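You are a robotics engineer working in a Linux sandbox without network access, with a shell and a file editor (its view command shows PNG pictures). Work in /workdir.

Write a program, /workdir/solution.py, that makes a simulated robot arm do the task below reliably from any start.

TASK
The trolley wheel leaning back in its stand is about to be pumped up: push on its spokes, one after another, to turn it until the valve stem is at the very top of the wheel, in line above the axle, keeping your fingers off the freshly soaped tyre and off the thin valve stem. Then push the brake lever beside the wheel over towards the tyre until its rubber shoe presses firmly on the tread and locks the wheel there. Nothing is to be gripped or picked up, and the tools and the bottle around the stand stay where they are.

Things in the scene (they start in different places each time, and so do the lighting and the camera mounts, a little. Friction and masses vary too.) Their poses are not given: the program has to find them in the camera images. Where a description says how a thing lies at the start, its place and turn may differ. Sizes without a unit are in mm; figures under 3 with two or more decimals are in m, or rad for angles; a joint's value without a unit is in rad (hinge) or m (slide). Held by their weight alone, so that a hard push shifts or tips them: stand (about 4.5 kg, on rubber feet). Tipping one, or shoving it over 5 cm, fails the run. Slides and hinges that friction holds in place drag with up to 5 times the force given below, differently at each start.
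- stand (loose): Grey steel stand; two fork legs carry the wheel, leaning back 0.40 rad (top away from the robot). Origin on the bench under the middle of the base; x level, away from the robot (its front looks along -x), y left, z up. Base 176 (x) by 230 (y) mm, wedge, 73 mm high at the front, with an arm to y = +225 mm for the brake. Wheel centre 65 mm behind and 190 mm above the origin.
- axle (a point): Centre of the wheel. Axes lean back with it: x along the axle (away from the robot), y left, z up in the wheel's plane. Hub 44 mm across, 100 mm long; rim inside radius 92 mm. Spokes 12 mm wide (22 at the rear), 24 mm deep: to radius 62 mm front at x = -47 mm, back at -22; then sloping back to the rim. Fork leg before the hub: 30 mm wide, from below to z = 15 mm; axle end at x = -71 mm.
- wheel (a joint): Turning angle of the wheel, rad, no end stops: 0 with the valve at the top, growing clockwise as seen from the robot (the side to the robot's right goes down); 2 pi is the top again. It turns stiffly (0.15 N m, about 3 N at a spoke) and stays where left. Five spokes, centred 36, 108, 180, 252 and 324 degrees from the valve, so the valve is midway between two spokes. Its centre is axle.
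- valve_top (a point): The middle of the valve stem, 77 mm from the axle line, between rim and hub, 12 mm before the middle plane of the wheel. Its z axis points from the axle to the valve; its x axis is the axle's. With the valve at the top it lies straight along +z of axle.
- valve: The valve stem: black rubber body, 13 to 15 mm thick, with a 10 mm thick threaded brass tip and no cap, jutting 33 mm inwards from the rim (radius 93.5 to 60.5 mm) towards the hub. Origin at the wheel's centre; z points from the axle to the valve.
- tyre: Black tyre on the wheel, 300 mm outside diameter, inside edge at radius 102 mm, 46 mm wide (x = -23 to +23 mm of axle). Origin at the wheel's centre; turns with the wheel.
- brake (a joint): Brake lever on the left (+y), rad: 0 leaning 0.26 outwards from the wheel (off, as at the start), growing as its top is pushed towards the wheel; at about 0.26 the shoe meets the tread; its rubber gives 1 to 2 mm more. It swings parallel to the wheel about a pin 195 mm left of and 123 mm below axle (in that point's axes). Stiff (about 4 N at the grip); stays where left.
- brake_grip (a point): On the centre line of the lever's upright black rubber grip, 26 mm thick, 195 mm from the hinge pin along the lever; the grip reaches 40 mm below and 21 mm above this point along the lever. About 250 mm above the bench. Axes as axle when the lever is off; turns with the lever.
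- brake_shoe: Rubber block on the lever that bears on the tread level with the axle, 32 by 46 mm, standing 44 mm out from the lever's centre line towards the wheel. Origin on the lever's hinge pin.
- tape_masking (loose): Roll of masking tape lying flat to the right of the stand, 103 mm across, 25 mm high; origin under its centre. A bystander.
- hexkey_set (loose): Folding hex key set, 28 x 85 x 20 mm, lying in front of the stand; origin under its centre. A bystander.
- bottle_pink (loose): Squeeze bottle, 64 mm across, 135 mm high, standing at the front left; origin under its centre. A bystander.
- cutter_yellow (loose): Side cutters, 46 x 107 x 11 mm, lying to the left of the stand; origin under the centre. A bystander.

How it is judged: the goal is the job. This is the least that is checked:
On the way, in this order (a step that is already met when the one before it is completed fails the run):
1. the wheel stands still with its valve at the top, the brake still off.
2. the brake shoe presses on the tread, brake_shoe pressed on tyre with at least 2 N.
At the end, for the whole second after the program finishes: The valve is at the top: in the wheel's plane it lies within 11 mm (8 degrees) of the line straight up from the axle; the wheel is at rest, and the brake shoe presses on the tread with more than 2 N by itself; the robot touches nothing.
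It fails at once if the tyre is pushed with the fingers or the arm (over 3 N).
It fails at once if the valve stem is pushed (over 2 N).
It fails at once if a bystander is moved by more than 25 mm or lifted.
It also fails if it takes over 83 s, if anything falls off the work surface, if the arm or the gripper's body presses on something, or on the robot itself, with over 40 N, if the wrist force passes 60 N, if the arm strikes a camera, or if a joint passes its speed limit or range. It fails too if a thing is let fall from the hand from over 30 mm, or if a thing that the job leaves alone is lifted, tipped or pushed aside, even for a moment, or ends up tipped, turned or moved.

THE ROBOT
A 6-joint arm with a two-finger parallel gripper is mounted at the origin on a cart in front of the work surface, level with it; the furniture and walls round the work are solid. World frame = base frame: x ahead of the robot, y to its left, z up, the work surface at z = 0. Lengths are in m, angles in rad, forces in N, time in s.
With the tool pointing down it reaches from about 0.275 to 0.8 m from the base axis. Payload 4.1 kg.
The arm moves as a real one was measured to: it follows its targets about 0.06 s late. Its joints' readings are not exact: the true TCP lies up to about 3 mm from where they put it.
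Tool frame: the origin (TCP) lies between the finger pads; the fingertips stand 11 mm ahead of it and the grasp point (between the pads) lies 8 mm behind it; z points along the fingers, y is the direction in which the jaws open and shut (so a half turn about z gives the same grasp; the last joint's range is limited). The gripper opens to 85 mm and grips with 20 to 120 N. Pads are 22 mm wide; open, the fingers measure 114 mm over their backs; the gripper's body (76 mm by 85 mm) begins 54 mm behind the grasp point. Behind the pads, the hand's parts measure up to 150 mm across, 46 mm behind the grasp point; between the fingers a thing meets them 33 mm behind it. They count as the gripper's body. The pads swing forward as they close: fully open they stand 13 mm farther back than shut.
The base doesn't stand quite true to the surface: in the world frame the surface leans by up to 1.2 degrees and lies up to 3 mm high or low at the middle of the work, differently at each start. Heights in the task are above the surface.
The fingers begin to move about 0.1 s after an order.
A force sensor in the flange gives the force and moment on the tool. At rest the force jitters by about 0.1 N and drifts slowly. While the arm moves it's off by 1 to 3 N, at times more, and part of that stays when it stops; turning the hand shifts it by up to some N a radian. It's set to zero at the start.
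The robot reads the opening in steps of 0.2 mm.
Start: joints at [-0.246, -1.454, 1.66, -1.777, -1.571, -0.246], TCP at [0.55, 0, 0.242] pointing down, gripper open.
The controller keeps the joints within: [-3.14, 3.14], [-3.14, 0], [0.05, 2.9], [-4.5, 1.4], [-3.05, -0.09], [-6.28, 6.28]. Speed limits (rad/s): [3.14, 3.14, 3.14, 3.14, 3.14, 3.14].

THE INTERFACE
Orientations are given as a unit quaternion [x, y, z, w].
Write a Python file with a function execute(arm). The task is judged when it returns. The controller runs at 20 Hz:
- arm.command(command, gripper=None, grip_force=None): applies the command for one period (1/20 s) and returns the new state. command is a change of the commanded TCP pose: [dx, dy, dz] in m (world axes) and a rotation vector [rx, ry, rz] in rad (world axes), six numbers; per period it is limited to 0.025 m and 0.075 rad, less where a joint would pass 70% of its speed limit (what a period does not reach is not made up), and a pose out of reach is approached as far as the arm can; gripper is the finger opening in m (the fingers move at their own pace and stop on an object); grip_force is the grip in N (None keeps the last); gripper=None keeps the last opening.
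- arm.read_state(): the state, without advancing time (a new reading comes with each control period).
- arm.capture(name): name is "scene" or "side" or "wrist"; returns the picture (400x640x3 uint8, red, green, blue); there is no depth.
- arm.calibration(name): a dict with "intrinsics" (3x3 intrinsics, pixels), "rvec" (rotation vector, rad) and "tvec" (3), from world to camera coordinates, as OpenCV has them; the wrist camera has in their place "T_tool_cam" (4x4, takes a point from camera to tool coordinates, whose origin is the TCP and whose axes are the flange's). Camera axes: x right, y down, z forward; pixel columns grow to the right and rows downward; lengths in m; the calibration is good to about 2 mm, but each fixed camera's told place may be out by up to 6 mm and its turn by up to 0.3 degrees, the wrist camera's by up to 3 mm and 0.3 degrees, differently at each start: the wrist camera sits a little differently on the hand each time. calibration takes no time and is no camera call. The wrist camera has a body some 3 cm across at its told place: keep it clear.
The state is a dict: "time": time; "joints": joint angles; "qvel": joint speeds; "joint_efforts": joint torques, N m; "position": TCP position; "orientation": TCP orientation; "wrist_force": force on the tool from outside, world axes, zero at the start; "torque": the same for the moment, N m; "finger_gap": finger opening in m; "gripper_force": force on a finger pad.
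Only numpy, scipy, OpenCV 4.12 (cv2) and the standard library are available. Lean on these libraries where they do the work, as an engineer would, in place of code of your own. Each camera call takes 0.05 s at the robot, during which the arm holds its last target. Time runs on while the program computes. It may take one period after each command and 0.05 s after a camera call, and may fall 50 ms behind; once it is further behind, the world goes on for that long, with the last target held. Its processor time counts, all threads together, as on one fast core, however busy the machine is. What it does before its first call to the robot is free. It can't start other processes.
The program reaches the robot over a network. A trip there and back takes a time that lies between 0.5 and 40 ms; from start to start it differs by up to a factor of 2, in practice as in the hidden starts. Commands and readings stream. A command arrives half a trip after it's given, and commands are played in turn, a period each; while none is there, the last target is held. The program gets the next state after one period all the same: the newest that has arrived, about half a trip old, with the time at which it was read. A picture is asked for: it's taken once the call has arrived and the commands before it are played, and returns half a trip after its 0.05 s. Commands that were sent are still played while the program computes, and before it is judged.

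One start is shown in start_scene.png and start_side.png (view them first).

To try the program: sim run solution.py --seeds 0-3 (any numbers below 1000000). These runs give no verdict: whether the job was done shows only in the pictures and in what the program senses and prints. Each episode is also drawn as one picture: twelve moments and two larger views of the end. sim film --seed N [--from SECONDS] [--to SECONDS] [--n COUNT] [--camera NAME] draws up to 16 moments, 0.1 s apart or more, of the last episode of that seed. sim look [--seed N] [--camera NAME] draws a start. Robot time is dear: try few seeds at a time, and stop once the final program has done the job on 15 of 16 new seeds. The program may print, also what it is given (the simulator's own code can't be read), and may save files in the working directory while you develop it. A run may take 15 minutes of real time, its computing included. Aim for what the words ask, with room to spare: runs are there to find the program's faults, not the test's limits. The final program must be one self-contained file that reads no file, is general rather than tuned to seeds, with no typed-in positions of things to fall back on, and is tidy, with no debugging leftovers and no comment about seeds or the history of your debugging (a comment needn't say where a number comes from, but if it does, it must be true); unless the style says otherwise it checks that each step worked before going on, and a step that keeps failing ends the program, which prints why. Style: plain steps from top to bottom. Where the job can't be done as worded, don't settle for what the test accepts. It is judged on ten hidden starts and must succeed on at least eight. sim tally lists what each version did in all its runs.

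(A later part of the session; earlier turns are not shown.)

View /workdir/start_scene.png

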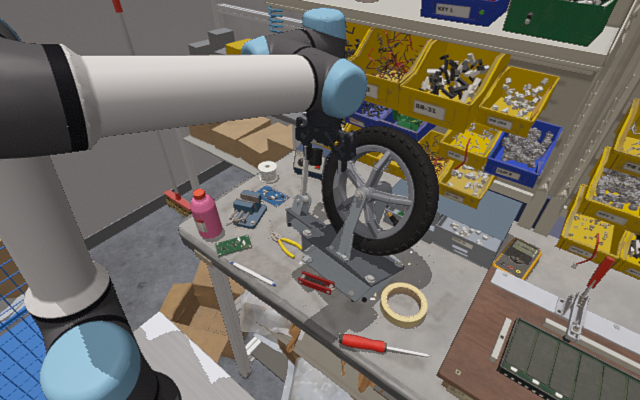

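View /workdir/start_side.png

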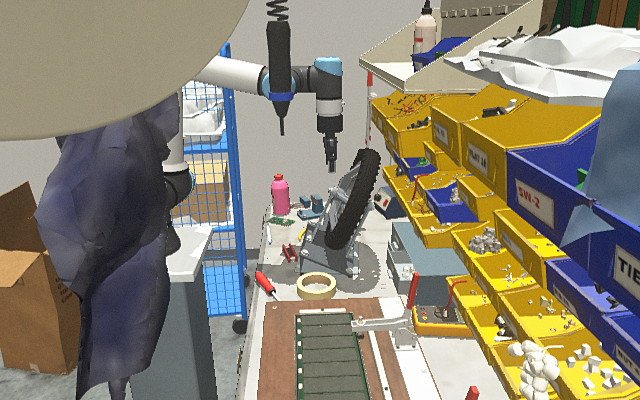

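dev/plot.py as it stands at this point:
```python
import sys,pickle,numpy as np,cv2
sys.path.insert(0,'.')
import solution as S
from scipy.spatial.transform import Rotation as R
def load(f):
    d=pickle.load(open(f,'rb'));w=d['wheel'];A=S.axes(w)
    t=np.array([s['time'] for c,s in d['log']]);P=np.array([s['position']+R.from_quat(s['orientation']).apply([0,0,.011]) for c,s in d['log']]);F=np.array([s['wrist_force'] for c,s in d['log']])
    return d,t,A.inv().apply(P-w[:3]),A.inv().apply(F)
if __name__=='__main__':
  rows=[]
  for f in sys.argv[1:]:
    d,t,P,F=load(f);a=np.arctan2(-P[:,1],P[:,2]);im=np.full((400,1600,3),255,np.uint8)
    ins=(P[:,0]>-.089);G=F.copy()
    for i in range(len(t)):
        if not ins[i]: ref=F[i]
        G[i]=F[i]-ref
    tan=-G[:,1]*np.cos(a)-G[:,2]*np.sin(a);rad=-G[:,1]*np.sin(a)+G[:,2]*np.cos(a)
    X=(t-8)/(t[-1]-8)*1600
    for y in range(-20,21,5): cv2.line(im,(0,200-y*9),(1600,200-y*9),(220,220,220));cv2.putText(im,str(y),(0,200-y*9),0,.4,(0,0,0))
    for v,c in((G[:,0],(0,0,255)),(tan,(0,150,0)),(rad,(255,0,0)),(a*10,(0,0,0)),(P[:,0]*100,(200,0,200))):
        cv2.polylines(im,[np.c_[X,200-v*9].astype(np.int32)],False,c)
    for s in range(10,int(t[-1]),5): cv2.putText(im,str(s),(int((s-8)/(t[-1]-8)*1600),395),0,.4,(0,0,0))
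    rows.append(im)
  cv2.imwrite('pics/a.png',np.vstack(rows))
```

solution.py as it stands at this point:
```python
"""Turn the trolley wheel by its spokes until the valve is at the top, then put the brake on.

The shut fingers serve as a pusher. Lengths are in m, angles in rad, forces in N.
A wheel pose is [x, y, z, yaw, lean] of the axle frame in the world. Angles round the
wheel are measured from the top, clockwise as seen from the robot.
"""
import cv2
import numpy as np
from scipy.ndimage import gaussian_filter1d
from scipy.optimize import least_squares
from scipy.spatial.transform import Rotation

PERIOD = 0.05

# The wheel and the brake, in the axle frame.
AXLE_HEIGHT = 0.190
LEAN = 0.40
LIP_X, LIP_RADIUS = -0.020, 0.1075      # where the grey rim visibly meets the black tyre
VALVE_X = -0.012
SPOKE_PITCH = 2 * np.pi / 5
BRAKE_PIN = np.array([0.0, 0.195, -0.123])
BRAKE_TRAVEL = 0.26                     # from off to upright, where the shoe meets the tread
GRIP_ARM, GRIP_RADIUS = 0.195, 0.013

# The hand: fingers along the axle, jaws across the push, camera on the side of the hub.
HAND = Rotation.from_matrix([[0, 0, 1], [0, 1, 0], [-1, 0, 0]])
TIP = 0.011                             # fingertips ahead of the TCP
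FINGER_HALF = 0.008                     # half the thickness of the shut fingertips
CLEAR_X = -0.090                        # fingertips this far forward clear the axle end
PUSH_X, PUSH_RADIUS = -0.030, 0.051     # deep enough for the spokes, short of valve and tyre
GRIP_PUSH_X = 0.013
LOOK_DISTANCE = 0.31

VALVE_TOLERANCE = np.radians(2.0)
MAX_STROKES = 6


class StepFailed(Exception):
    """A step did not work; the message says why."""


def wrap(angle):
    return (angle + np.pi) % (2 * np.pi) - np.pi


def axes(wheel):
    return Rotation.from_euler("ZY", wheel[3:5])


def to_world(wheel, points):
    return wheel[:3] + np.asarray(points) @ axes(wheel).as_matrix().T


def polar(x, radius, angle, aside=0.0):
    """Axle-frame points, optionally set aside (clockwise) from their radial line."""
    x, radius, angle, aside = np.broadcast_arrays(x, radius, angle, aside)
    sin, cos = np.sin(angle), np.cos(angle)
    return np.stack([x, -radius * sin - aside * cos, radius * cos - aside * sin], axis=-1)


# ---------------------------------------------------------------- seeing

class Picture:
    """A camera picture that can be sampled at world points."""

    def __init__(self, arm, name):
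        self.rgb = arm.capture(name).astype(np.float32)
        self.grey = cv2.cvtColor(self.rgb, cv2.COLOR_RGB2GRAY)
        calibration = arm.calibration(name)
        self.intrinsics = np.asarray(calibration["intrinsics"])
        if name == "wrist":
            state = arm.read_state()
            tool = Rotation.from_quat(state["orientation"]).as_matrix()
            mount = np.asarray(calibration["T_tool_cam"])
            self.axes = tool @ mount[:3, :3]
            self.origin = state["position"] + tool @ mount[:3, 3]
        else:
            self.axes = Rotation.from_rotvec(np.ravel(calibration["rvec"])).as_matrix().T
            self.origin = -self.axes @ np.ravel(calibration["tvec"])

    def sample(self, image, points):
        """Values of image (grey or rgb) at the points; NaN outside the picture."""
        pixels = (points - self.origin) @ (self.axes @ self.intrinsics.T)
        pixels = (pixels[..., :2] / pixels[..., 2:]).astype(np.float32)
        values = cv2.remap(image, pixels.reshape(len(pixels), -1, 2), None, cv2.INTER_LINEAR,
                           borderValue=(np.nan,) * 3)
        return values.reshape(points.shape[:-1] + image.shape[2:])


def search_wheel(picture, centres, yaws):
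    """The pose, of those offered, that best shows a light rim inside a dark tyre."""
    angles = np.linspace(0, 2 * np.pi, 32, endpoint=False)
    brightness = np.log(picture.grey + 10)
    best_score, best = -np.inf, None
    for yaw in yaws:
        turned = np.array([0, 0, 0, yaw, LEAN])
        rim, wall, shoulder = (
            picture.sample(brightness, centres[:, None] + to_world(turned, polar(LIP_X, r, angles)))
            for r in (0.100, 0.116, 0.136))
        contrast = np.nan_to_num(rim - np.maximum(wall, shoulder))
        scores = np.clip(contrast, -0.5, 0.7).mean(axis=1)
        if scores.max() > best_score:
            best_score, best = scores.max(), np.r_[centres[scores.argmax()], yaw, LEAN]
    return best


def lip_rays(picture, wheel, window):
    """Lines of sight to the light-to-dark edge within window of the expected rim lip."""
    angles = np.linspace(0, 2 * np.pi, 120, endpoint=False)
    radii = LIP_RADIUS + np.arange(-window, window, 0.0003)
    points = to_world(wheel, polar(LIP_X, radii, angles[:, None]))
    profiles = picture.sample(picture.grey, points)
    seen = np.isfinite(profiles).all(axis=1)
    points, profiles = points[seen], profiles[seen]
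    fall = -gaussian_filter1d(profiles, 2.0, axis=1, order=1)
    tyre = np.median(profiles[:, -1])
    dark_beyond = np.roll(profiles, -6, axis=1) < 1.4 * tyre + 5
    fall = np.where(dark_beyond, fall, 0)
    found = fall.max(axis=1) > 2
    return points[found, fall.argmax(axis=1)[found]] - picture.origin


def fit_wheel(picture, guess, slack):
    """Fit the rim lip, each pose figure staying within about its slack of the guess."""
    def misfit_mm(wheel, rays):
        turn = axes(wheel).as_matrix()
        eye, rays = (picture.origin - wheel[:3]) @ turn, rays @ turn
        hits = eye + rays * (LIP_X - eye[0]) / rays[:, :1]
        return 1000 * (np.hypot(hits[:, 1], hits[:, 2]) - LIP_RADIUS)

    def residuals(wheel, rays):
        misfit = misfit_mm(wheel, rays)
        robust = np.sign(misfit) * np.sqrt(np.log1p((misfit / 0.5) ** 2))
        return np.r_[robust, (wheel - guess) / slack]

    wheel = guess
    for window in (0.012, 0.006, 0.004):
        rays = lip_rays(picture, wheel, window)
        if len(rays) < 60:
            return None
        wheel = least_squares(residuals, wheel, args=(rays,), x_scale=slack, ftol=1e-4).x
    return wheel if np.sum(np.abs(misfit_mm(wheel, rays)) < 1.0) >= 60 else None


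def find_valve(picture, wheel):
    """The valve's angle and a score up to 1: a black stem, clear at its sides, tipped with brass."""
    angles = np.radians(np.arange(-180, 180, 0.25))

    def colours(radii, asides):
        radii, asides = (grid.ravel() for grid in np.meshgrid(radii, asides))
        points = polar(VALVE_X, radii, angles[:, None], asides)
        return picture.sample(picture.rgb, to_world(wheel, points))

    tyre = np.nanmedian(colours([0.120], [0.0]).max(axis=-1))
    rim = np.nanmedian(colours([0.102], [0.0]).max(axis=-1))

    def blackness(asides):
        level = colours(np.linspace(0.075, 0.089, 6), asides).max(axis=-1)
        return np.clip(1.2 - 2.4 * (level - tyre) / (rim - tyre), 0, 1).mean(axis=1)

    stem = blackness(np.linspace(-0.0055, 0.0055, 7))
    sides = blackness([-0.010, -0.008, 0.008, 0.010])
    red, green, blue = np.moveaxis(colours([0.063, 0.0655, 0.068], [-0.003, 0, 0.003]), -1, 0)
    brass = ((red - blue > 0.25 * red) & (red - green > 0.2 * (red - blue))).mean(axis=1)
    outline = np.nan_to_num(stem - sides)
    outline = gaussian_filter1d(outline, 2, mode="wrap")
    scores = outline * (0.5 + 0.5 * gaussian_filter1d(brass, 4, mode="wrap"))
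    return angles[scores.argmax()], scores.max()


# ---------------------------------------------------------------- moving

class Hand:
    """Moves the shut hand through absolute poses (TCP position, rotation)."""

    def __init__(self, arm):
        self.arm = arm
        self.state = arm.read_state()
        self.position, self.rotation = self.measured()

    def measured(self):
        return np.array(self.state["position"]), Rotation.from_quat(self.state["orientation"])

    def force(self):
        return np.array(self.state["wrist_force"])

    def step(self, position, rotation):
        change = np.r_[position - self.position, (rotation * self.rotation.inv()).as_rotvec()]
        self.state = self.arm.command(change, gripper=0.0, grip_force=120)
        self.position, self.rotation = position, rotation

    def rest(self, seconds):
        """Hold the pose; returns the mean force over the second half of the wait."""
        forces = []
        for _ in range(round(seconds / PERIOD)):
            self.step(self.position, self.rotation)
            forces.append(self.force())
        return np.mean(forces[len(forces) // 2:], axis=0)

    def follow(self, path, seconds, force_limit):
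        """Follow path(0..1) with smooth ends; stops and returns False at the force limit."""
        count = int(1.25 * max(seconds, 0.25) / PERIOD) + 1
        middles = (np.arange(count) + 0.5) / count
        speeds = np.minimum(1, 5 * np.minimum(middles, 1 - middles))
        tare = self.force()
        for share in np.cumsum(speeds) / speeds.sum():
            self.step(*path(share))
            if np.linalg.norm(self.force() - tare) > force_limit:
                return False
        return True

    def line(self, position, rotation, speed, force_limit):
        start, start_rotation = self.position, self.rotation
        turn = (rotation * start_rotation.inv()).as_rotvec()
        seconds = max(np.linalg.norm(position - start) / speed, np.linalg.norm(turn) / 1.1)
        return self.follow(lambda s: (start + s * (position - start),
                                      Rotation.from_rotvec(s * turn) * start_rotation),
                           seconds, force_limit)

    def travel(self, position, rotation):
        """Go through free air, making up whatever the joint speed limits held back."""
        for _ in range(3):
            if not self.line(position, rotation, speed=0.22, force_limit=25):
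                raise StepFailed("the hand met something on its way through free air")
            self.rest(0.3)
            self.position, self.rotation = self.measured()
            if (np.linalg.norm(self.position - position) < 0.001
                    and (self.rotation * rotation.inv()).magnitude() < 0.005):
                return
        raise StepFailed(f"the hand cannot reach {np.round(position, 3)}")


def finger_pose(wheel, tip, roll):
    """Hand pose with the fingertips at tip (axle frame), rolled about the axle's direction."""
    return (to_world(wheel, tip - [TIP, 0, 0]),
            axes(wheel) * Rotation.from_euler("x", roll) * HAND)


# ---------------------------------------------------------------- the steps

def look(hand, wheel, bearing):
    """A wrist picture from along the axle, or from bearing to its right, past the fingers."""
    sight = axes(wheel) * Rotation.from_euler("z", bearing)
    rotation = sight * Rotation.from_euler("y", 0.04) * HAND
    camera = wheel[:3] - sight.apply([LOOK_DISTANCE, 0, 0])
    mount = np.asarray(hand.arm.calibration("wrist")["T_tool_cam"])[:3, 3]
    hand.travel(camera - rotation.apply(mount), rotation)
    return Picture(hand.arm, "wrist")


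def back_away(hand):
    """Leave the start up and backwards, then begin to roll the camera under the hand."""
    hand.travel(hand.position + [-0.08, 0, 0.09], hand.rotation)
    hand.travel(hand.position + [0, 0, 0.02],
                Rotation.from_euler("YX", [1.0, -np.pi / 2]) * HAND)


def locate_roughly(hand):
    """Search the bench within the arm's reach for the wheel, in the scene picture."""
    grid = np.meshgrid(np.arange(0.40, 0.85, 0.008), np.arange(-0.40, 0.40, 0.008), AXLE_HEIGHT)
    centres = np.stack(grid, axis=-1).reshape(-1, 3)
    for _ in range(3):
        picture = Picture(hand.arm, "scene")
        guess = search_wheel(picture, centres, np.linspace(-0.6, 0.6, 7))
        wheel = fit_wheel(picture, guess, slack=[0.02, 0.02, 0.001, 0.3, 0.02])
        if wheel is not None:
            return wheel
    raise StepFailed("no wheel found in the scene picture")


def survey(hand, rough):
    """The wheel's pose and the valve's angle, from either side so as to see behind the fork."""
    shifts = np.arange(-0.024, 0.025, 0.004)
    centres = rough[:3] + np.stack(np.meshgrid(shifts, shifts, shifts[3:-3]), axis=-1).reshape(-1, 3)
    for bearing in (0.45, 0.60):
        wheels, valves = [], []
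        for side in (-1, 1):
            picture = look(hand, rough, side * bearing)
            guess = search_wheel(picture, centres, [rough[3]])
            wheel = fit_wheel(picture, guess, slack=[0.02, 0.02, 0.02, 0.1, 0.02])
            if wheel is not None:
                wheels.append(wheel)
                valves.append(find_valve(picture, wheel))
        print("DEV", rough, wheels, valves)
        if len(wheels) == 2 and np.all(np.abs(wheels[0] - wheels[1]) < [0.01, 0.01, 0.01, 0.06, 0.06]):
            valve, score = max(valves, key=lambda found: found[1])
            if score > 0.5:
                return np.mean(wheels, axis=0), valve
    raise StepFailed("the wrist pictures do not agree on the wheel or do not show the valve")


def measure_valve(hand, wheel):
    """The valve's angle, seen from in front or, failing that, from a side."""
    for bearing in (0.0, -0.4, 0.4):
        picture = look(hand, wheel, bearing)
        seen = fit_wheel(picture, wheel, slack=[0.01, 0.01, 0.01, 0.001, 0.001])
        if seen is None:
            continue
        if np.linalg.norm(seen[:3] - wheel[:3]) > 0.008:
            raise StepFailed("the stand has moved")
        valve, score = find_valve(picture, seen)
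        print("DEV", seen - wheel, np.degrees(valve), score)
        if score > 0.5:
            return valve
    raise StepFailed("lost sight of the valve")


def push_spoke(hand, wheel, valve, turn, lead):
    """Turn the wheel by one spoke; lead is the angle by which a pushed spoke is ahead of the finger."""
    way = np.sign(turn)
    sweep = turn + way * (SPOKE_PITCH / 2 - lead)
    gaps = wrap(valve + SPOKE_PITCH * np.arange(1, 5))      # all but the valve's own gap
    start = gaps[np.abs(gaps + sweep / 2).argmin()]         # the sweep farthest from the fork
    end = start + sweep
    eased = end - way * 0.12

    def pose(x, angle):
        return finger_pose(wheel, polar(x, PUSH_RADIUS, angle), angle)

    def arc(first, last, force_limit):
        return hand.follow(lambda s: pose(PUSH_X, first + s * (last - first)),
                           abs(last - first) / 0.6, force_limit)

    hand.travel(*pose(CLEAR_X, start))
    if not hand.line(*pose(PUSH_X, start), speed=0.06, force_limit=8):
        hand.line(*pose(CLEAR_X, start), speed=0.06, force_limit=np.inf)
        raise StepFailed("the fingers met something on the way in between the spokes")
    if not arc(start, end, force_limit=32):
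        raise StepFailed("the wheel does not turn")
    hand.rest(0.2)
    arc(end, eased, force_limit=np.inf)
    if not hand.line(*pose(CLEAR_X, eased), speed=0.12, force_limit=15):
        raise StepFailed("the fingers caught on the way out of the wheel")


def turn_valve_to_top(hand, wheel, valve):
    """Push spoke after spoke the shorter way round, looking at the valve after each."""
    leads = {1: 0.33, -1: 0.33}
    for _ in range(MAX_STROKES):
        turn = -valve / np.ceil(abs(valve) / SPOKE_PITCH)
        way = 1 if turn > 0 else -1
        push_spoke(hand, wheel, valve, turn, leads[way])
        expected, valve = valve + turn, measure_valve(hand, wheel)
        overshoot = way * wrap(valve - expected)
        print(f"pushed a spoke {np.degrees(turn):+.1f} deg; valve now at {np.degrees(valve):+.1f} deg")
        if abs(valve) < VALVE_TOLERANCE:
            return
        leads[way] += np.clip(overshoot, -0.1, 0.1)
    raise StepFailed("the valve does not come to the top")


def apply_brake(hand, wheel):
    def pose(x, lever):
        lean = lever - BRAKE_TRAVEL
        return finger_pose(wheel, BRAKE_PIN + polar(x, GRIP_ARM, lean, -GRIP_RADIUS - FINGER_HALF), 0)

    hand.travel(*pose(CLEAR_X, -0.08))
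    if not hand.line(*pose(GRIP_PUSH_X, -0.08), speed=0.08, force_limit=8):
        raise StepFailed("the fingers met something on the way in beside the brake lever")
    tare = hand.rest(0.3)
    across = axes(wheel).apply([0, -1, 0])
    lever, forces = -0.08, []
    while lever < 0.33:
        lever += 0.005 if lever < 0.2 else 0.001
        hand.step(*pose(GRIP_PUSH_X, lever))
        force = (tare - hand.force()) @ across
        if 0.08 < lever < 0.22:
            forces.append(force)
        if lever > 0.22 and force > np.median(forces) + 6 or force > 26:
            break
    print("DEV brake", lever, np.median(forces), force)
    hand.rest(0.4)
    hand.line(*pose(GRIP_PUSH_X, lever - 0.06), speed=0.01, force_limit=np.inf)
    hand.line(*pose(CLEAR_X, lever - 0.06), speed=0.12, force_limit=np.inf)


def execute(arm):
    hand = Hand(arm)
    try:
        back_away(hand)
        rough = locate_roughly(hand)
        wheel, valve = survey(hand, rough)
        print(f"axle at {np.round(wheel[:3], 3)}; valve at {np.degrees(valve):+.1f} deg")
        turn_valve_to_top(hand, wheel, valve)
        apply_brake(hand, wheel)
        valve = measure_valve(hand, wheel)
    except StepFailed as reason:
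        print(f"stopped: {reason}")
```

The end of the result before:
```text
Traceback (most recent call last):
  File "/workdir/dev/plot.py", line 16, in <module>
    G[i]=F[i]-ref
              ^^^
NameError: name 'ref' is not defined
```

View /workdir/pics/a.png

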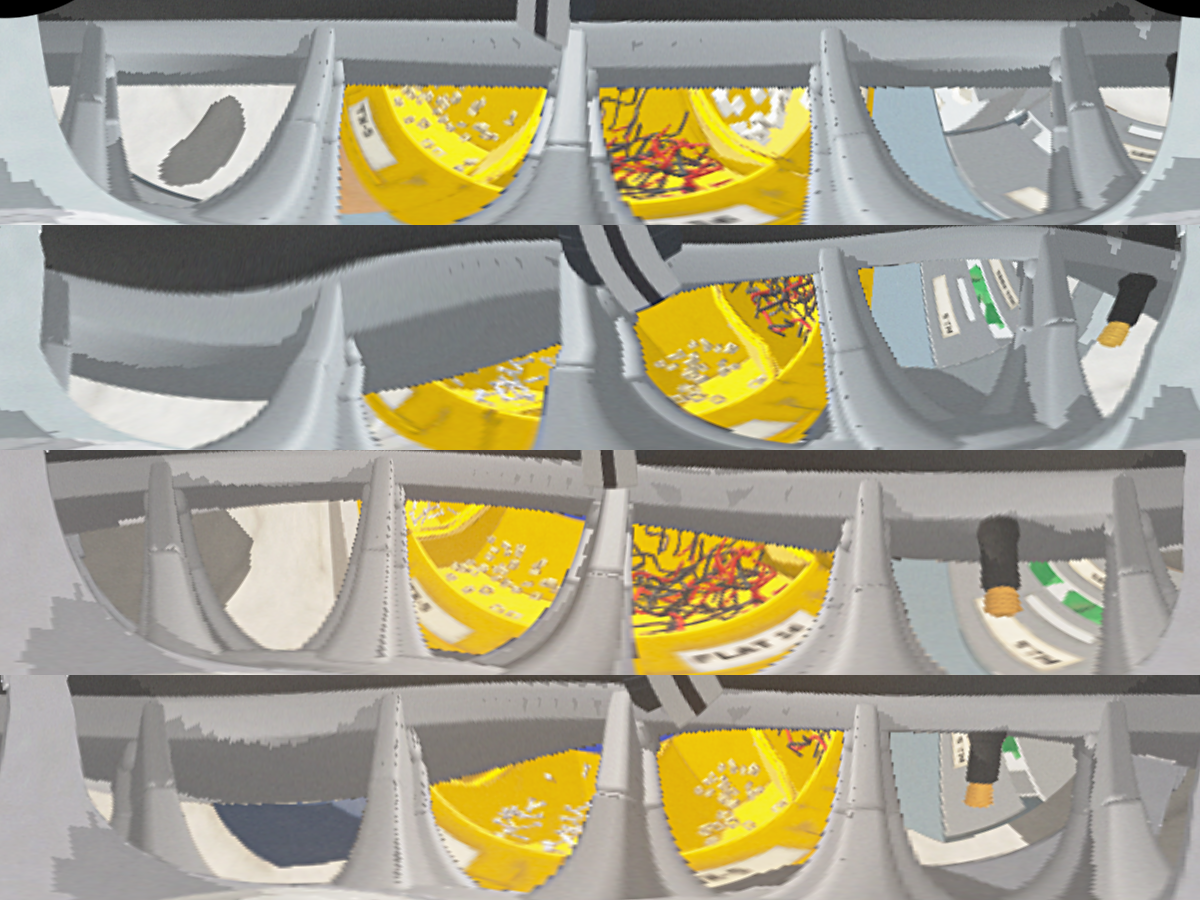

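```bash
cd /workdir; sed -i 's/G=F.copy()/G=F.copy();ref=F[0]/' dev/plot.py; python3 dev/plot.py data/r_32470.pkl data/r_33441.pkl; python3 - <<'E'
import sys;sys.path.insert(0,'dev')
from plot import *
np.set_printoptions(precision=2,suppress=True,linewidth=150)
for f in('data/r_32470.pkl','data/r_33441.pkl'):
    d,t,P,F=load(f)
    q=np.array([s['joints'] for c,s in d['log']]);v=np.array([s['qvel'] for c,s in d['log']]);print(q.min(0),q.max(0),abs(v).max(0),t[abs(v).argmax(0)])
    i=np.where((P[:,0]>.012)&(P[:,1]>.19))[0]
    for k in i[::2]: print(round(t[k],2),P[k]*1e3,F[k]-F[i[5]],d['log'][k][1]['finger_gap'])
E
```

View /workdir/pics/a.png

```text
[-1.23 -2.08  1.65 -3.8  -1.78 -0.29] [ 0.05 -1.29  2.63 -1.55 -0.42  3.5 ] [1.55 1.17 0.84 2.2  2.2  1.87] [ 6.25 28.63  8.17  8.42  6.35  6.6 ]
39.9 [ 12.39 279.79  53.82] [0.47 0.01 0.61] 0.0
40.0 [ 13.03 279.79  53.79] [ 0.19 -0.04  0.42] 0.0
40.1 [ 13.01 279.82  53.84] [-0.12 -0.14  0.19] 0.0
40.2 [ 13.   279.82  53.86] [0.12 0.1  0.32] 0.0
40.3 [ 13.   279.2   54.13] [-0.38  0.6   0.18] 0.0
40.4 [ 12.99 277.45  54.99] [-0.05  0.13  0.8 ] 0.0
40.5 [ 12.98 275.65  55.82] [-0.17  0.03  0.51] 0.0
40.6 [ 12.98 273.85  56.62] [0.48 0.95 0.38] 0.0
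40.7 [ 12.99 272.05  57.39] [ 0.   -0.2   0.74] 0.0
40.8 [ 12.99 270.24  58.14] [0.02 0.31 0.17] 0.0
40.9 [ 13.   268.68  58.74] [-0.52  5.01 -1.08] -0.0
41.0 [ 13.   267.21  59.26] [-0.41  5.07 -2.01] -0.0
41.1 [ 13.01 265.4   59.87] [-0.34  4.85 -2.33] -0.0
41.2 [ 13.03 263.55  60.48] [-0.11  4.94 -3.13] -0.0
41.3 [ 13.05 261.7   61.05] [-0.03  4.51 -3.43] -0.0
41.4 [ 13.07 259.83  61.64] [-0.55  4.28 -3.89] -0.0
41.5 [ 13.09 257.96  62.19] [-0.88  4.87 -5.04] -0.0
41.6 [ 13.11 256.09  62.71] [-0.44  4.56 -5.  ] -0.0
41.7 [ 13.13 254.2   63.24] [-0.91  4.47 -5.38] -0.0
41.8 [ 13.15 252.32  63.73] [-1.09  3.71 -5.75] -0.0
41.9 [ 13.15 250.45  64.29] [-0.76  3.81 -5.75] -0.0
42.0 [ 13.15 248.57  64.84] [-0.59  3.96 -5.52] -0.0
42.1 [ 13.16 246.68  65.36] [-0.36  3.95 -5.97] -0.0
42.2 [ 13.15 244.79  65.87] [-0.4   4.7  -6.14] -0.0
42.3 [ 13.15 242.89  66.36] [-0.51  3.8  -5.51] -0.0
42.4 [ 13.15 240.99  66.85] [-0.68  4.42 -5.38] -0.0
42.5 [ 13.14 239.09  67.31] [-0.73  4.05 -4.92] -0.0
42.6 [ 13.15 237.19  67.76] [-0.5   3.96 -5.18] -0.0
42.7 [ 13.15 235.26  68.17] [ 0.2   4.42 -5.22] -0.0
42.8 [ 13.15 233.35  68.54] [-0.5   5.07 -4.71] -0.0
42.9 [ 13.14 231.42  68.94] [-0.19  5.05 -5.01] -0.0
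43.0 [ 13.14 229.49  69.29] [-0.6   4.61 -4.89] -0.0
43.1 [ 13.14 228.09  69.59] [-0.54  3.94 -4.61] -0.0
43.2 [ 13.14 227.69  69.62] [-0.59  4.78 -5.06] -0.0
43.3 [ 13.14 227.34  69.65] [-0.54  4.53 -4.54] -0.0
43.4 [ 13.14 226.94  69.7 ] [-0.14  4.56 -4.56] -0.0
43.5 [ 13.13 226.56  69.81] [-0.35  4.95 -4.82] -0.0
43.6 [ 13.15 226.16  69.85] [-0.89  4.72 -5.15] -0.0
43.7 [ 13.14 225.8   69.91] [-0.92  4.93 -5.11] -0.0
43.8 [ 13.13 225.39  70.01] [-0.85  4.94 -4.78] -0.0
43.9 [ 13.14 225.01  70.05] [-0.64  4.73 -5.09] -0.0
44.0 [ 13.14 224.63  70.09] [-0.41  4.26 -4.99] -0.0
44.1 [ 13.15 224.24  70.12] [-0.36  4.12 -5.13] -0.0
44.2 [ 13.13 223.83  70.23] [-0.28  4.65 -4.96] -0.0
44.3 [ 13.15 223.46  70.28] [-0.5   4.48 -5.36] -0.0
44.4 [ 13.15 223.07  70.31] [-0.55  4.53 -5.47] -0.0
44.5 [ 13.13 222.68  70.42] [-0.18  4.65 -5.06] -0.0
44.6 [ 13.13 222.3   70.45] [-0.53  4.59 -5.1 ] -0.0
44.7 [ 13.14 221.9   70.46] [-0.82  4.92 -5.34] -0.0
44.8 [ 13.14 221.52  70.56] [-0.67  4.55 -4.97] -0.0
44.9 [ 13.14 221.12  70.6 ] [-0.57  4.66 -4.82] -0.0
45.0 [ 13.15 220.73  70.63] [-0.01  4.64 -4.99] -0.0
45.1 [ 13.14 220.35  70.71] [ 0.01  4.48 -5.13] -0.0
45.2 [ 13.14 219.98  70.75] [ 0.02  4.14 -5.14] -0.0
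45.3 [ 13.15 219.57  70.79] [-0.04  4.44 -5.36] -0.0
45.4 [ 13.13 219.18  70.87] [-0.46  4.44 -4.74] -0.0
45.5 [ 13.14 218.8   70.88] [-0.45  4.25 -5.26] -0.0
45.6 [ 13.13 218.41  70.98] [-0.02  4.71 -4.75] -0.0
45.7 [ 13.14 218.02  71.  ] [-0.38  4.5  -4.68] -0.0
45.8 [ 13.14 217.64  71.03] [-0.61  4.42 -4.83] -0.0
45.9 [ 13.15 217.41  71.01] [-0.2   7.27 -5.21] -0.0
46.0 [ 13.13 217.27  71.01] [-0.11  9.14 -5.63] -0.0
46.1 [ 13.13 217.06  71.04] [ 0.9  10.15 -4.87] -0.0
46.2 [ 13.15 216.85  71.09] [ 2.78 11.05 -4.5 ] -0.0
46.3 [ 13.15 216.82  71.1 ] [ 2.87 11.4  -4.67] -0.0
46.4 [ 13.15 216.82  71.1 ] [ 2.76 11.37 -4.47] -0.0
46.5 [ 13.16 216.81  71.09] [ 2.4  11.01 -4.83] -0.0
46.6 [ 13.15 216.83  71.09] [ 2.59 10.96 -4.52] -0.0
46.7 [ 13.15 216.92  71.06] [ 2.62 10.55 -4.42] -0.0
46.8 [ 13.16 217.11  71.03] [ 2.39  7.85 -4.26] -0.0
46.9 [ 13.16 217.43  71.07] [ 1.56  3.62 -2.55] -0.0
47.0 [ 13.05 217.9   71.5 ] [0.21 0.48 0.17] -0.0
47.1 [ 12.99 218.69  71.65] [0.1  0.32 0.68] 0.0
47.2 [ 12.99 219.62  71.51] [-0.11  0.06  0.35] 0.0
47.3 [ 12.98 220.6   71.41] [-0.33 -0.02  0.74] 0.0
47.4 [ 12.98 221.56  71.25] [-0.05 -0.34  0.73] 0.0
47.5 [ 12.99 222.53  71.12] [ 0.36 -0.66  0.32] 0.0
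47.6 [ 12.99 223.51  71.  ] [ 0.45 -0.52  0.27] 0.0
47.7 [ 12.99 224.49  70.86] [-0.35 -0.89  0.71] 0.0
47.8 [ 12.98 225.45  70.74] [-0.03 -0.75  0.48] 0.0
47.9 [ 12.99 226.3   70.61] [ 0.59 -0.4   0.92] 0.0
48.0 [ 12.99 226.84  70.53] [ 0.53 -0.5   0.63] 0.0
48.1 [ 12.93 227.07  70.51] [ 0.98 -0.56  0.53] 0.0
[-1.14 -2.09  1.65 -3.71 -1.57 -0.29] [-0.01 -1.33  2.61 -1.37 -0.43  3.92] [1.51 1.04 1.04 2.2  2.18 1.83] [ 6.08 21.21  8.04  8.34  6.08  6.33]
52.7 [ 12.38 279.78  53.83] [-0.3   0.3   0.31] 0.0
52.8 [ 13.03 279.78  53.78] [-0.27  0.35  0.33] 0.0
52.9 [ 13.02 279.79  53.83] [0.   0.35 0.02] 0.0
53.0 [ 13.01 279.81  53.82] [-0.27  0.21  0.14] 0.0
53.1 [ 13.02 279.14  54.12] [-0.12  0.19 -0.11] 0.0
53.2 [ 13.   277.44  54.96] [ 0.12  0.71 -0.15] 0.0
53.3 [ 13.   275.63  55.77] [-0.11  0.29  0.75] 0.0
53.4 [ 13.   273.83  56.57] [-0.38  0.24 -0.07] 0.0
53.5 [ 13.01 272.2   57.26] [-0.19  4.49 -1.83] -0.0
53.6 [ 13.03 270.79  57.78] [-0.38  5.25 -2.7 ] -0.0
53.7 [ 13.05 269.    58.42] [-0.6   4.82 -2.89] -0.0
53.8 [ 13.07 267.15  59.05] [-0.65  4.46 -3.85] -0.0
53.9 [ 13.09 265.31  59.68] [-0.91  4.14 -4.28] -0.0
54.0 [ 13.11 263.45  60.28] [-0.51  4.6  -4.74] -0.0
54.1 [ 13.13 261.59  60.86] [-0.76  3.79 -5.93] -0.0
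54.2 [ 13.14 259.73  61.44] [-0.86  4.74 -6.36] -0.0
54.3 [ 13.17 257.86  61.99] [-1.18  4.18 -5.41] -0.0
54.4 [ 13.17 256.01  62.61] [-1.17  3.87 -5.37] -0.0
54.5 [ 13.16 254.14  63.24] [-0.94  4.91 -5.92] -0.0
54.6 [ 13.16 252.29  63.83] [-0.89  3.91 -6.02] -0.0
54.7 [ 13.17 250.4   64.39] [-0.11  4.28 -6.19] -0.0
54.8 [ 13.16 248.51  64.92] [-0.13  4.17 -6.24] -0.0
54.9 [ 13.17 246.64  65.47] [-0.61  4.89 -5.64] -0.0
55.0 [ 13.16 244.73  65.97] [-0.19  4.88 -5.19] -0.0
55.1 [ 13.16 242.84  66.49] [-1.05  4.64 -5.58] -0.0
55.2 [ 13.16 240.94  66.95] [-0.84  5.23 -5.54] -0.0
55.3 [ 13.16 239.04  67.4 ] [-0.22  4.76 -5.14] -0.0
55.4 [ 13.15 237.13  67.85] [-0.39  4.46 -5.37] -0.0
55.5 [ 13.17 235.21  68.24] [-0.41  5.01 -5.34] -0.0
55.6 [ 13.15 233.29  68.66] [ 0.11  5.   -5.36] -0.0
55.7 [ 13.16 231.37  69.02] [-0.15  4.81 -5.17] -0.0
55.8 [ 13.15 229.43  69.39] [-0.76  4.68 -4.9 ] -0.0
55.9 [ 13.15 228.04  69.63] [-0.33  5.21 -5.57] -0.0
56.0 [ 13.15 227.64  69.7 ] [-0.36  4.86 -5.03] -0.0
56.1 [ 13.16 227.27  69.74] [-0.55  5.05 -5.3 ] -0.0
56.2 [ 13.15 226.89  69.85] [-0.51  5.74 -4.72] -0.0
56.3 [ 13.15 226.51  69.9 ] [-0.67  5.43 -5.21] -0.0
56.4 [ 13.15 226.11  69.94] [-0.57  5.14 -5.19] -0.0
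56.5 [ 13.15 225.73  70.02] [-0.12  4.71 -5.18] -0.0
56.6 [ 13.15 225.35  70.07] [-0.09  4.31 -5.22] -0.0
56.7 [ 13.15 224.96  70.12] [-0.19  4.79 -5.37] -0.0
56.8 [ 13.14 224.56  70.22] [-0.13  4.97 -5.05] -0.0
56.9 [ 13.15 224.19  70.26] [-0.56  4.99 -4.92] -0.0
57.0 [ 13.15 223.79  70.28] [-0.6   4.82 -5.36] -0.0
57.1 [ 13.15 223.41  70.37] [-0.4   5.43 -5.17] -0.0
57.2 [ 13.15 223.03  70.43] [-0.15  5.31 -5.29] -0.0
57.3 [ 13.16 222.62  70.47] [-0.12  5.13 -5.22] -0.0
57.4 [ 13.15 222.26  70.55] [-0.08  5.24 -4.88] -0.0
57.5 [ 13.15 221.85  70.57] [-0.55  5.42 -4.91] -0.0
57.6 [ 13.14 221.47  70.67] [-0.16  5.47 -4.31] -0.0
57.7 [ 13.15 221.08  70.69] [-0.19  5.35 -4.58] -0.0
57.8 [ 13.16 220.81  70.7 ] [ 0.02  7.15 -4.89] -0.0
57.9 [ 13.16 220.65  70.7 ] [-0.14  9.37 -5.23] -0.0
58.0 [ 13.17 220.43  70.74] [ 0.97 10.16 -5.22] -0.0
58.1 [ 13.19 220.2   70.76] [ 2.04 11.03 -4.59] -0.0
58.2 [ 13.21 220.05  70.8 ] [ 3.18 11.8  -4.6 ] -0.0
58.3 [ 13.21 220.06  70.81] [ 3.13 11.63 -4.23] -0.0
58.4 [ 13.2  220.05  70.81] [ 2.89 11.79 -4.8 ] -0.0
58.5 [ 13.2  220.05  70.8 ] [ 3.13 11.82 -4.46] -0.0
58.6 [ 13.21 220.12  70.79] [ 2.89 11.61 -4.34] -0.0
58.7 [ 13.22 220.26  70.74] [ 2.99  9.48 -4.43] -0.0
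58.8 [ 13.2  220.51  70.74] [ 3.04  6.05 -4.13] -0.0
58.9 [ 13.12 220.91  70.96] [ 1.45  1.89 -1.32] -0.0
59.0 [ 13.01 221.52  71.22] [ 0.28  0.4  -0.51] -0.0
59.1 [ 13.   222.44  71.12] [ 0.15 -0.37 -0.27] 0.0
59.2 [ 12.99 223.4   70.99] [ 0.43 -0.2  -0.21] 0.0
59.3 [ 12.99 224.36  70.84] [ 0.25 -0.42 -0.15] 0.0
59.4 [ 12.99 225.33  70.7 ] [0.67 0.17 0.54] 0.0
59.5 [ 12.99 226.3   70.54] [ 0.52 -0.49  0.2 ] 0.0
59.6 [ 13.   227.28  70.4 ] [0.82 0.14 0.07] 0.0
59.7 [ 13.   228.24  70.24] [ 0.53 -0.16  0.23] 0.0
59.8 [ 13.   229.2   70.09] [ 0.08 -0.22  0.06] 0.0
59.9 [ 12.99 229.89  69.98] [ 0.72 -0.33 -0.16] 0.0
60.0 [ 12.99 230.26  69.93] [ 0.4  -0.21 -0.  ] 0.0
60.1 [ 12.43 230.28  69.85] [ 0.95 -0.43 -0.57] 0.0
```

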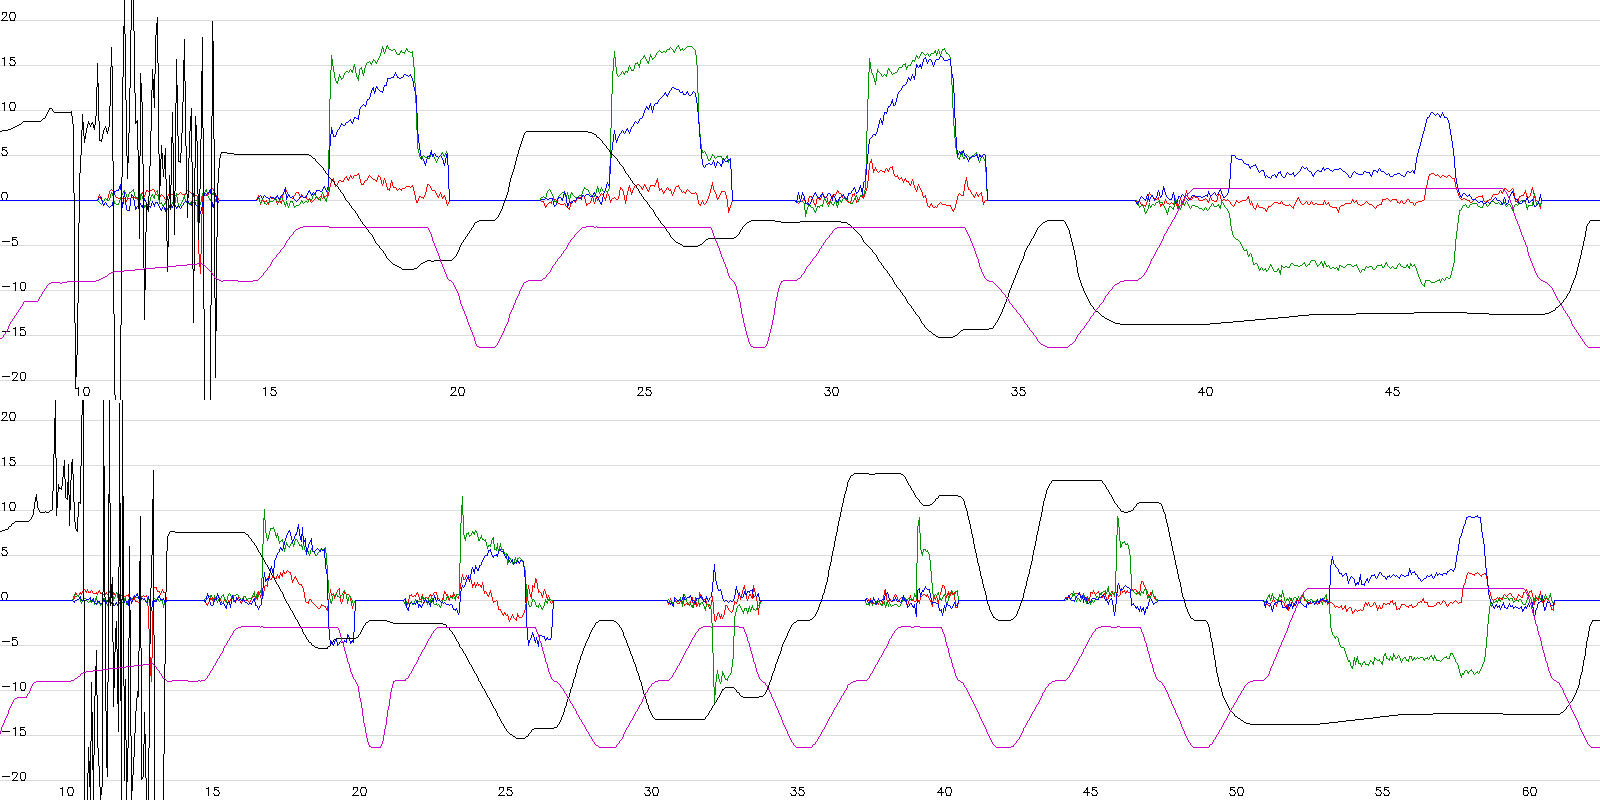

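```bash
cd /workdir; python3 - <<'E'
s=open('solution.py').read()
s=s.replace("PUSH_X, PUSH_RADIUS = -0.030, 0.051     #","PUSH_X, PUSH_RADIUS = -0.030, 0.056     #")
s=s.replace("GRIP_PUSH_X = 0.013\n","PUSH_ROLL = 0.35                        # lays the back of the finger along the pushed spoke\nGRIP_PUSH_X = 0.013\n")
s=s.replace("MAX_STROKES = 6","MAX_STROKES = 5\nBRAKE_SQUEEZE = 5.0                     # push on the grip beyond the lever's own drag")
s=s.replace("""        seconds = max(np.linalg.norm(position - start) / speed, np.linalg.norm(turn) / 1.1)
""","""        tilt = np.linalg.norm(np.cross(turn, rotation.apply([0, 0, 1])))
        seconds = max(np.linalg.norm(position - start) / speed, np.linalg.norm(turn) / 1.2, tilt / 0.6)
""").replace("speed=0.22, force_limit=25","speed=0.18, force_limit=25")
a=s.index("def push_spoke");b=s.index("def execute")
s=s[:a]+'''def push_spoke(hand, wheel, turn, lead):
    """Turn the wheel by turn, leaving the pushed spoke 108 degrees past the top.

    lead is the angle by which a pushed spoke is ahead of the finger. Returns False if
    the fingers could not get in between the spokes.
    """
    way = np.sign(turn)
    start = way * SPOKE_PITCH - turn
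    end = way * (1.5 * SPOKE_PITCH - lead)
    eased = end - way * 0.12

    def pose(x, angle):
        return finger_pose(wheel, polar(x, PUSH_RADIUS, angle), angle + way * PUSH_ROLL)

    def arc(first, last, force_limit):
        return hand.follow(lambda s: pose(PUSH_X, first + s * (last - first)),
                           abs(last - first) / 0.6, force_limit)

    hand.travel(*pose(CLEAR_X, start))
    if not hand.line(*pose(PUSH_X, start), speed=0.06, force_limit=8):
        hand.line(*pose(CLEAR_X, start), speed=0.06, force_limit=np.inf)
        return False
    if not arc(start, end, force_limit=32):
        raise StepFailed("the wheel is too hard to turn")
    hand.rest(0.2)
    arc(end, eased, force_limit=np.inf)
    if not hand.line(*pose(CLEAR_X, eased), speed=0.12, force_limit=15):
        raise StepFailed("the fingers caught on the way out of the wheel")
    return True


def turn_valve_to_top(hand, wheel, valve):
    """Push spoke after spoke the shorter way round, looking at the valve after each.

    Each stroke leaves the valve a whole number of spokes short of the top. So the fingers
    never enter the valve's gap, and all strokes end at the same place, where the error of
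    one corrects the next. The first lead is generous, so that the first stroke falls short.
    """
    leads = {1: 0.38, -1: 0.38}
    for _ in range(MAX_STROKES):
        way = -1 if valve > 0 else 1
        spokes_left = max(0, np.ceil(abs(valve) / SPOKE_PITCH - 1.15))
        goal = -way * spokes_left * SPOKE_PITCH
        pushed = push_spoke(hand, wheel, goal - valve, leads[way])
        valve = measure_valve(hand, wheel)
        print(f"{'pushed a spoke' if pushed else 'way in blocked'}; valve at {np.degrees(valve):+.1f} deg")
        print("DEV lead", leads[way] + way * wrap(valve - goal))
        if abs(valve) < VALVE_TOLERANCE:
            return
        if pushed:
            leads[way] += np.clip(way * wrap(valve - goal), -0.2, 0.2)
    raise StepFailed("the valve does not come to the top")


def apply_brake(hand, wheel):
    """Swing the lever over, feeling its drag, then press until the shoe adds to that force."""
    def pose(x, lever):
        # Sliding down the grip during the push holds the stand on its feet.
        arm_length = GRIP_ARM + 0.005 - 0.04 * lever
        lean = lever - BRAKE_TRAVEL
        tip = BRAKE_PIN + polar(x, arm_length, lean, -GRIP_RADIUS - FINGER_HALF)
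        return finger_pose(wheel, tip, lean)

    def push(first, last, rate, force_limit):
        """Returns the lever angle reached and the forces on the way."""
        forces = []
        for lever in np.arange(first, last, rate * PERIOD):
            hand.step(*pose(GRIP_PUSH_X, lever))
            forces.append((tare - hand.force()) @ across)
            if forces[-1] > force_limit:
                break
        return lever, forces

    across = axes(wheel).apply([0, -1, 0])
    hand.travel(*pose(CLEAR_X, -0.07))
    if not hand.line(*pose(GRIP_PUSH_X, -0.07), speed=0.08, force_limit=8):
        raise StepFailed("the fingers met something on the way in beside the brake lever")
    tare = hand.rest(0.4)
    lever, forces = push(-0.07, 0.20, rate=0.1, force_limit=30)
    drag = np.median(forces[-15:])
    lever, forces = push(lever, 0.34, rate=0.02, force_limit=drag + BRAKE_SQUEEZE)
    held = (tare - hand.rest(0.4)) @ across
    print("DEV brake", lever, drag, held)
    hand.line(*pose(GRIP_PUSH_X, lever - 0.02), speed=0.005, force_limit=np.inf)
    hand.rest(2)
    lever, forces = push(lever - 0.02, 0.34, rate=0.005, force_limit=drag + 3)
    hand.line(*pose(GRIP_PUSH_X, lever - 0.05), speed=0.01, force_limit=np.inf)
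    hand.line(*pose(CLEAR_X, lever - 0.05), speed=0.12, force_limit=np.inf)


'''+s[b:]
open('solution.py','w').write(s)
E
cat > dev/post.py <<'E'
def POST(r):
    hand,w=_G['hand'],_G['wheel']
    pose=lambda x,a:finger_pose(w,polar(x,PUSH_RADIUS,a),a+PUSH_ROLL)
    a=SPOKE_PITCH
    hand.travel(*pose(CLEAR_X,a));hand.line(*pose(PUSH_X,a),.06,8);t=hand.rest(.3);fs=[]
    while a<SPOKE_PITCH+.48:
        a+=.006;hand.step(*pose(PUSH_X,a));f=axes(w).inv().apply(t-hand.force())@polar(0,1,a+PUSH_ROLL+np.pi/2);fs.append(f)
        if f>30:break
    print('braked spoke force',np.round(fs[-45:],1))
    hand.line(*pose(PUSH_X,a-.12),.02,99)
E
(cat solution.py; echo TOUCH=False; cat dev/rec_tail.py dev/post.py) > dev/rec.py; sim run dev/rec.py --seeds 1-3
```

```text
seed 1: ran (55.43 s, 0.2 s of it while the program computed)
  peaks (forces smoothed over 0.04 s; joint_speed as a share of its limit): {'wrist_N': 21.32, 'joint_speed': 0.7}
  printed:
    DEV [ 0.6049 -0.1059  0.1885  0.189   0.4129] [array([ 0.6011, -0.1052,  0.1875,  0.1832,  0.4158]), array([ 0.6055, -0.107 ,  0.1897,  0.1784,  0.4115])] [(2.0027653166634933, 0.7542377960738351), (2.011491962923465, 0.8754211764071589)]
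    axle at [ 0.603 -0.106  0.189]; valve at +115.2 deg
    DEV [ 0.      0.0006  0.0003  0.     -0.    ] 74.0 0.7688482622838542
    pushed a spoke; valve at +74.0 deg
    DEV lead 0.34509341496011336
    DEV [ 0.0001  0.0006  0.0002  0.     -0.    ] 0.0 0.8253854869801583
    pushed a spoke; valve at +0.0 deg
    DEV lead 0.34509341496011336
    DEV brake 0.24600000000000027 7.063607382241495 14.16613111517148
    DEV [ 0.0001  0.0006  0.0002  0.     -0.    ] -0.25 0.8177368073634705
    braked spoke force [ 0.4  0.8  0.9  0.8  0.6  0.9  1.   1.2  1.6  1.4  0.9  0.9  1.1  4.5  6.5  8.9 11.5 14.2 16.7 19.1 21.1 20.8 20.9 20.6 20.7 20.3 20.4 20.4 20.4 20.  21.  20.7 20.6 20.5 20.9 20.6 21.1 21.2 20.6
     20.8 20.8 20.6 20.8 20.9 20.6]
    data/r_33441.pkl
seed 2: ran (58.18 s, 0.18 s of it while the program computed)
  peaks (forces smoothed over 0.04 s; joint_speed as a share of its limit): {'wrist_N': 18.51, 'joint_speed': 0.7}
  printed:
    DEV [ 0.5853 -0.1069  0.1882 -0.1053  0.4005] [array([ 0.5882, -0.1089,  0.1871, -0.1047,  0.399 ]), array([ 0.5899, -0.109 ,  0.1898, -0.1122,  0.3971])] [(2.430370983402104, 0.2908337353687947), (2.452187599052033, 0.8799908574910615)]
    axle at [ 0.589 -0.109  0.188]; valve at +140.5 deg
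    DEV [ 0.      0.0015 -0.001   0.     -0.    ] 76.0 0.7560482185733748
    pushed a spoke; valve at +76.0 deg
    DEV lead 0.3101868299202267
    DEV [ 0.0001  0.0015 -0.001   0.     -0.    ] 0.0 0.6143912303476227
    pushed a spoke; valve at +0.0 deg
    DEV lead 0.3101868299202267
    DEV brake 0.2690000000000003 6.439566499628769 11.882882666010541
    DEV [ 0.0001  0.0015 -0.001  -0.     -0.    ] 0.0 0.59711651389796
    braked spoke force [ 0.2  0.1  0.8  0.3  0.8  0.4  0.3  0.7  0.9  0.7  0.8 -0.1  0.5  3.8  5.8  7.9 10.1 12.3 14.5 16.9 18.9 17.3 17.1 17.6 17.4 17.9 17.7 17.6 17.7 17.5 17.9 18.2 18.8 18.7 18.3 18.1 18.  17.9 18.2
     18.4 18.4 18.  18.1 18.4 18.1]
    data/r_33856.pkl
seed 3: ran (55.21 s, 0.17 s of it while the program computed)
  peaks (forces smoothed over 0.04 s; joint_speed as a share of its limit): {'wrist_N': 21.03, 'joint_speed': 0.69}
  printed:
    DEV [ 0.605  -0.1402  0.189   0.059   0.3799] [array([ 0.6026, -0.1396,  0.1864,  0.055 ,  0.3804]), array([ 0.6053, -0.1424,  0.1891,  0.049 ,  0.3764])] [(1.6973326975644856, 0.7429433451616247), (1.6973326975644856, 0.8640606221110092)]
    axle at [ 0.604 -0.141  0.188]; valve at +97.2 deg
    DEV [ 0.      0.0013 -0.0001 -0.     -0.    ] 73.5 0.7068677150029263
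    pushed a spoke; valve at +73.5 deg
    DEV lead 0.3538200612200849
    DEV [ 0.      0.0013 -0.      0.      0.    ] -0.25 0.8598616891097961
    pushed a spoke; valve at -0.2 deg
    DEV lead 0.3581833843500709
    DEV brake 0.2560000000000003 6.280784925654851 11.731430129267492
    DEV [ 0.      0.0013 -0.      0.     -0.    ] -0.25 0.8588854713337156
    braked spoke force [-0.2 -0.1  0.2  0.1  0.1  0.   0.8  3.   4.8  7.9 10.4 12.5 14.5 17.1 19.6 19.7 19.5 19.6 19.  19.1 18.9 19.1 19.3 19.2 18.9 19.4 18.7 18.9 19.3 19.6 19.7 19.3 19.  19.7 19.2 19.2 18.9 19.2 19.1
     18.8 19.2 18.8 19.2 19.1 18.9]
    data/r_33813.pkl
seed 1 drawn, picture: /workdir/pics/film_8_1.png
seed 2 drawn, picture: /workdir/pics/film_8_2.png
seed 3 drawn, picture: /workdir/pics/film_8_3.png
3 run
```

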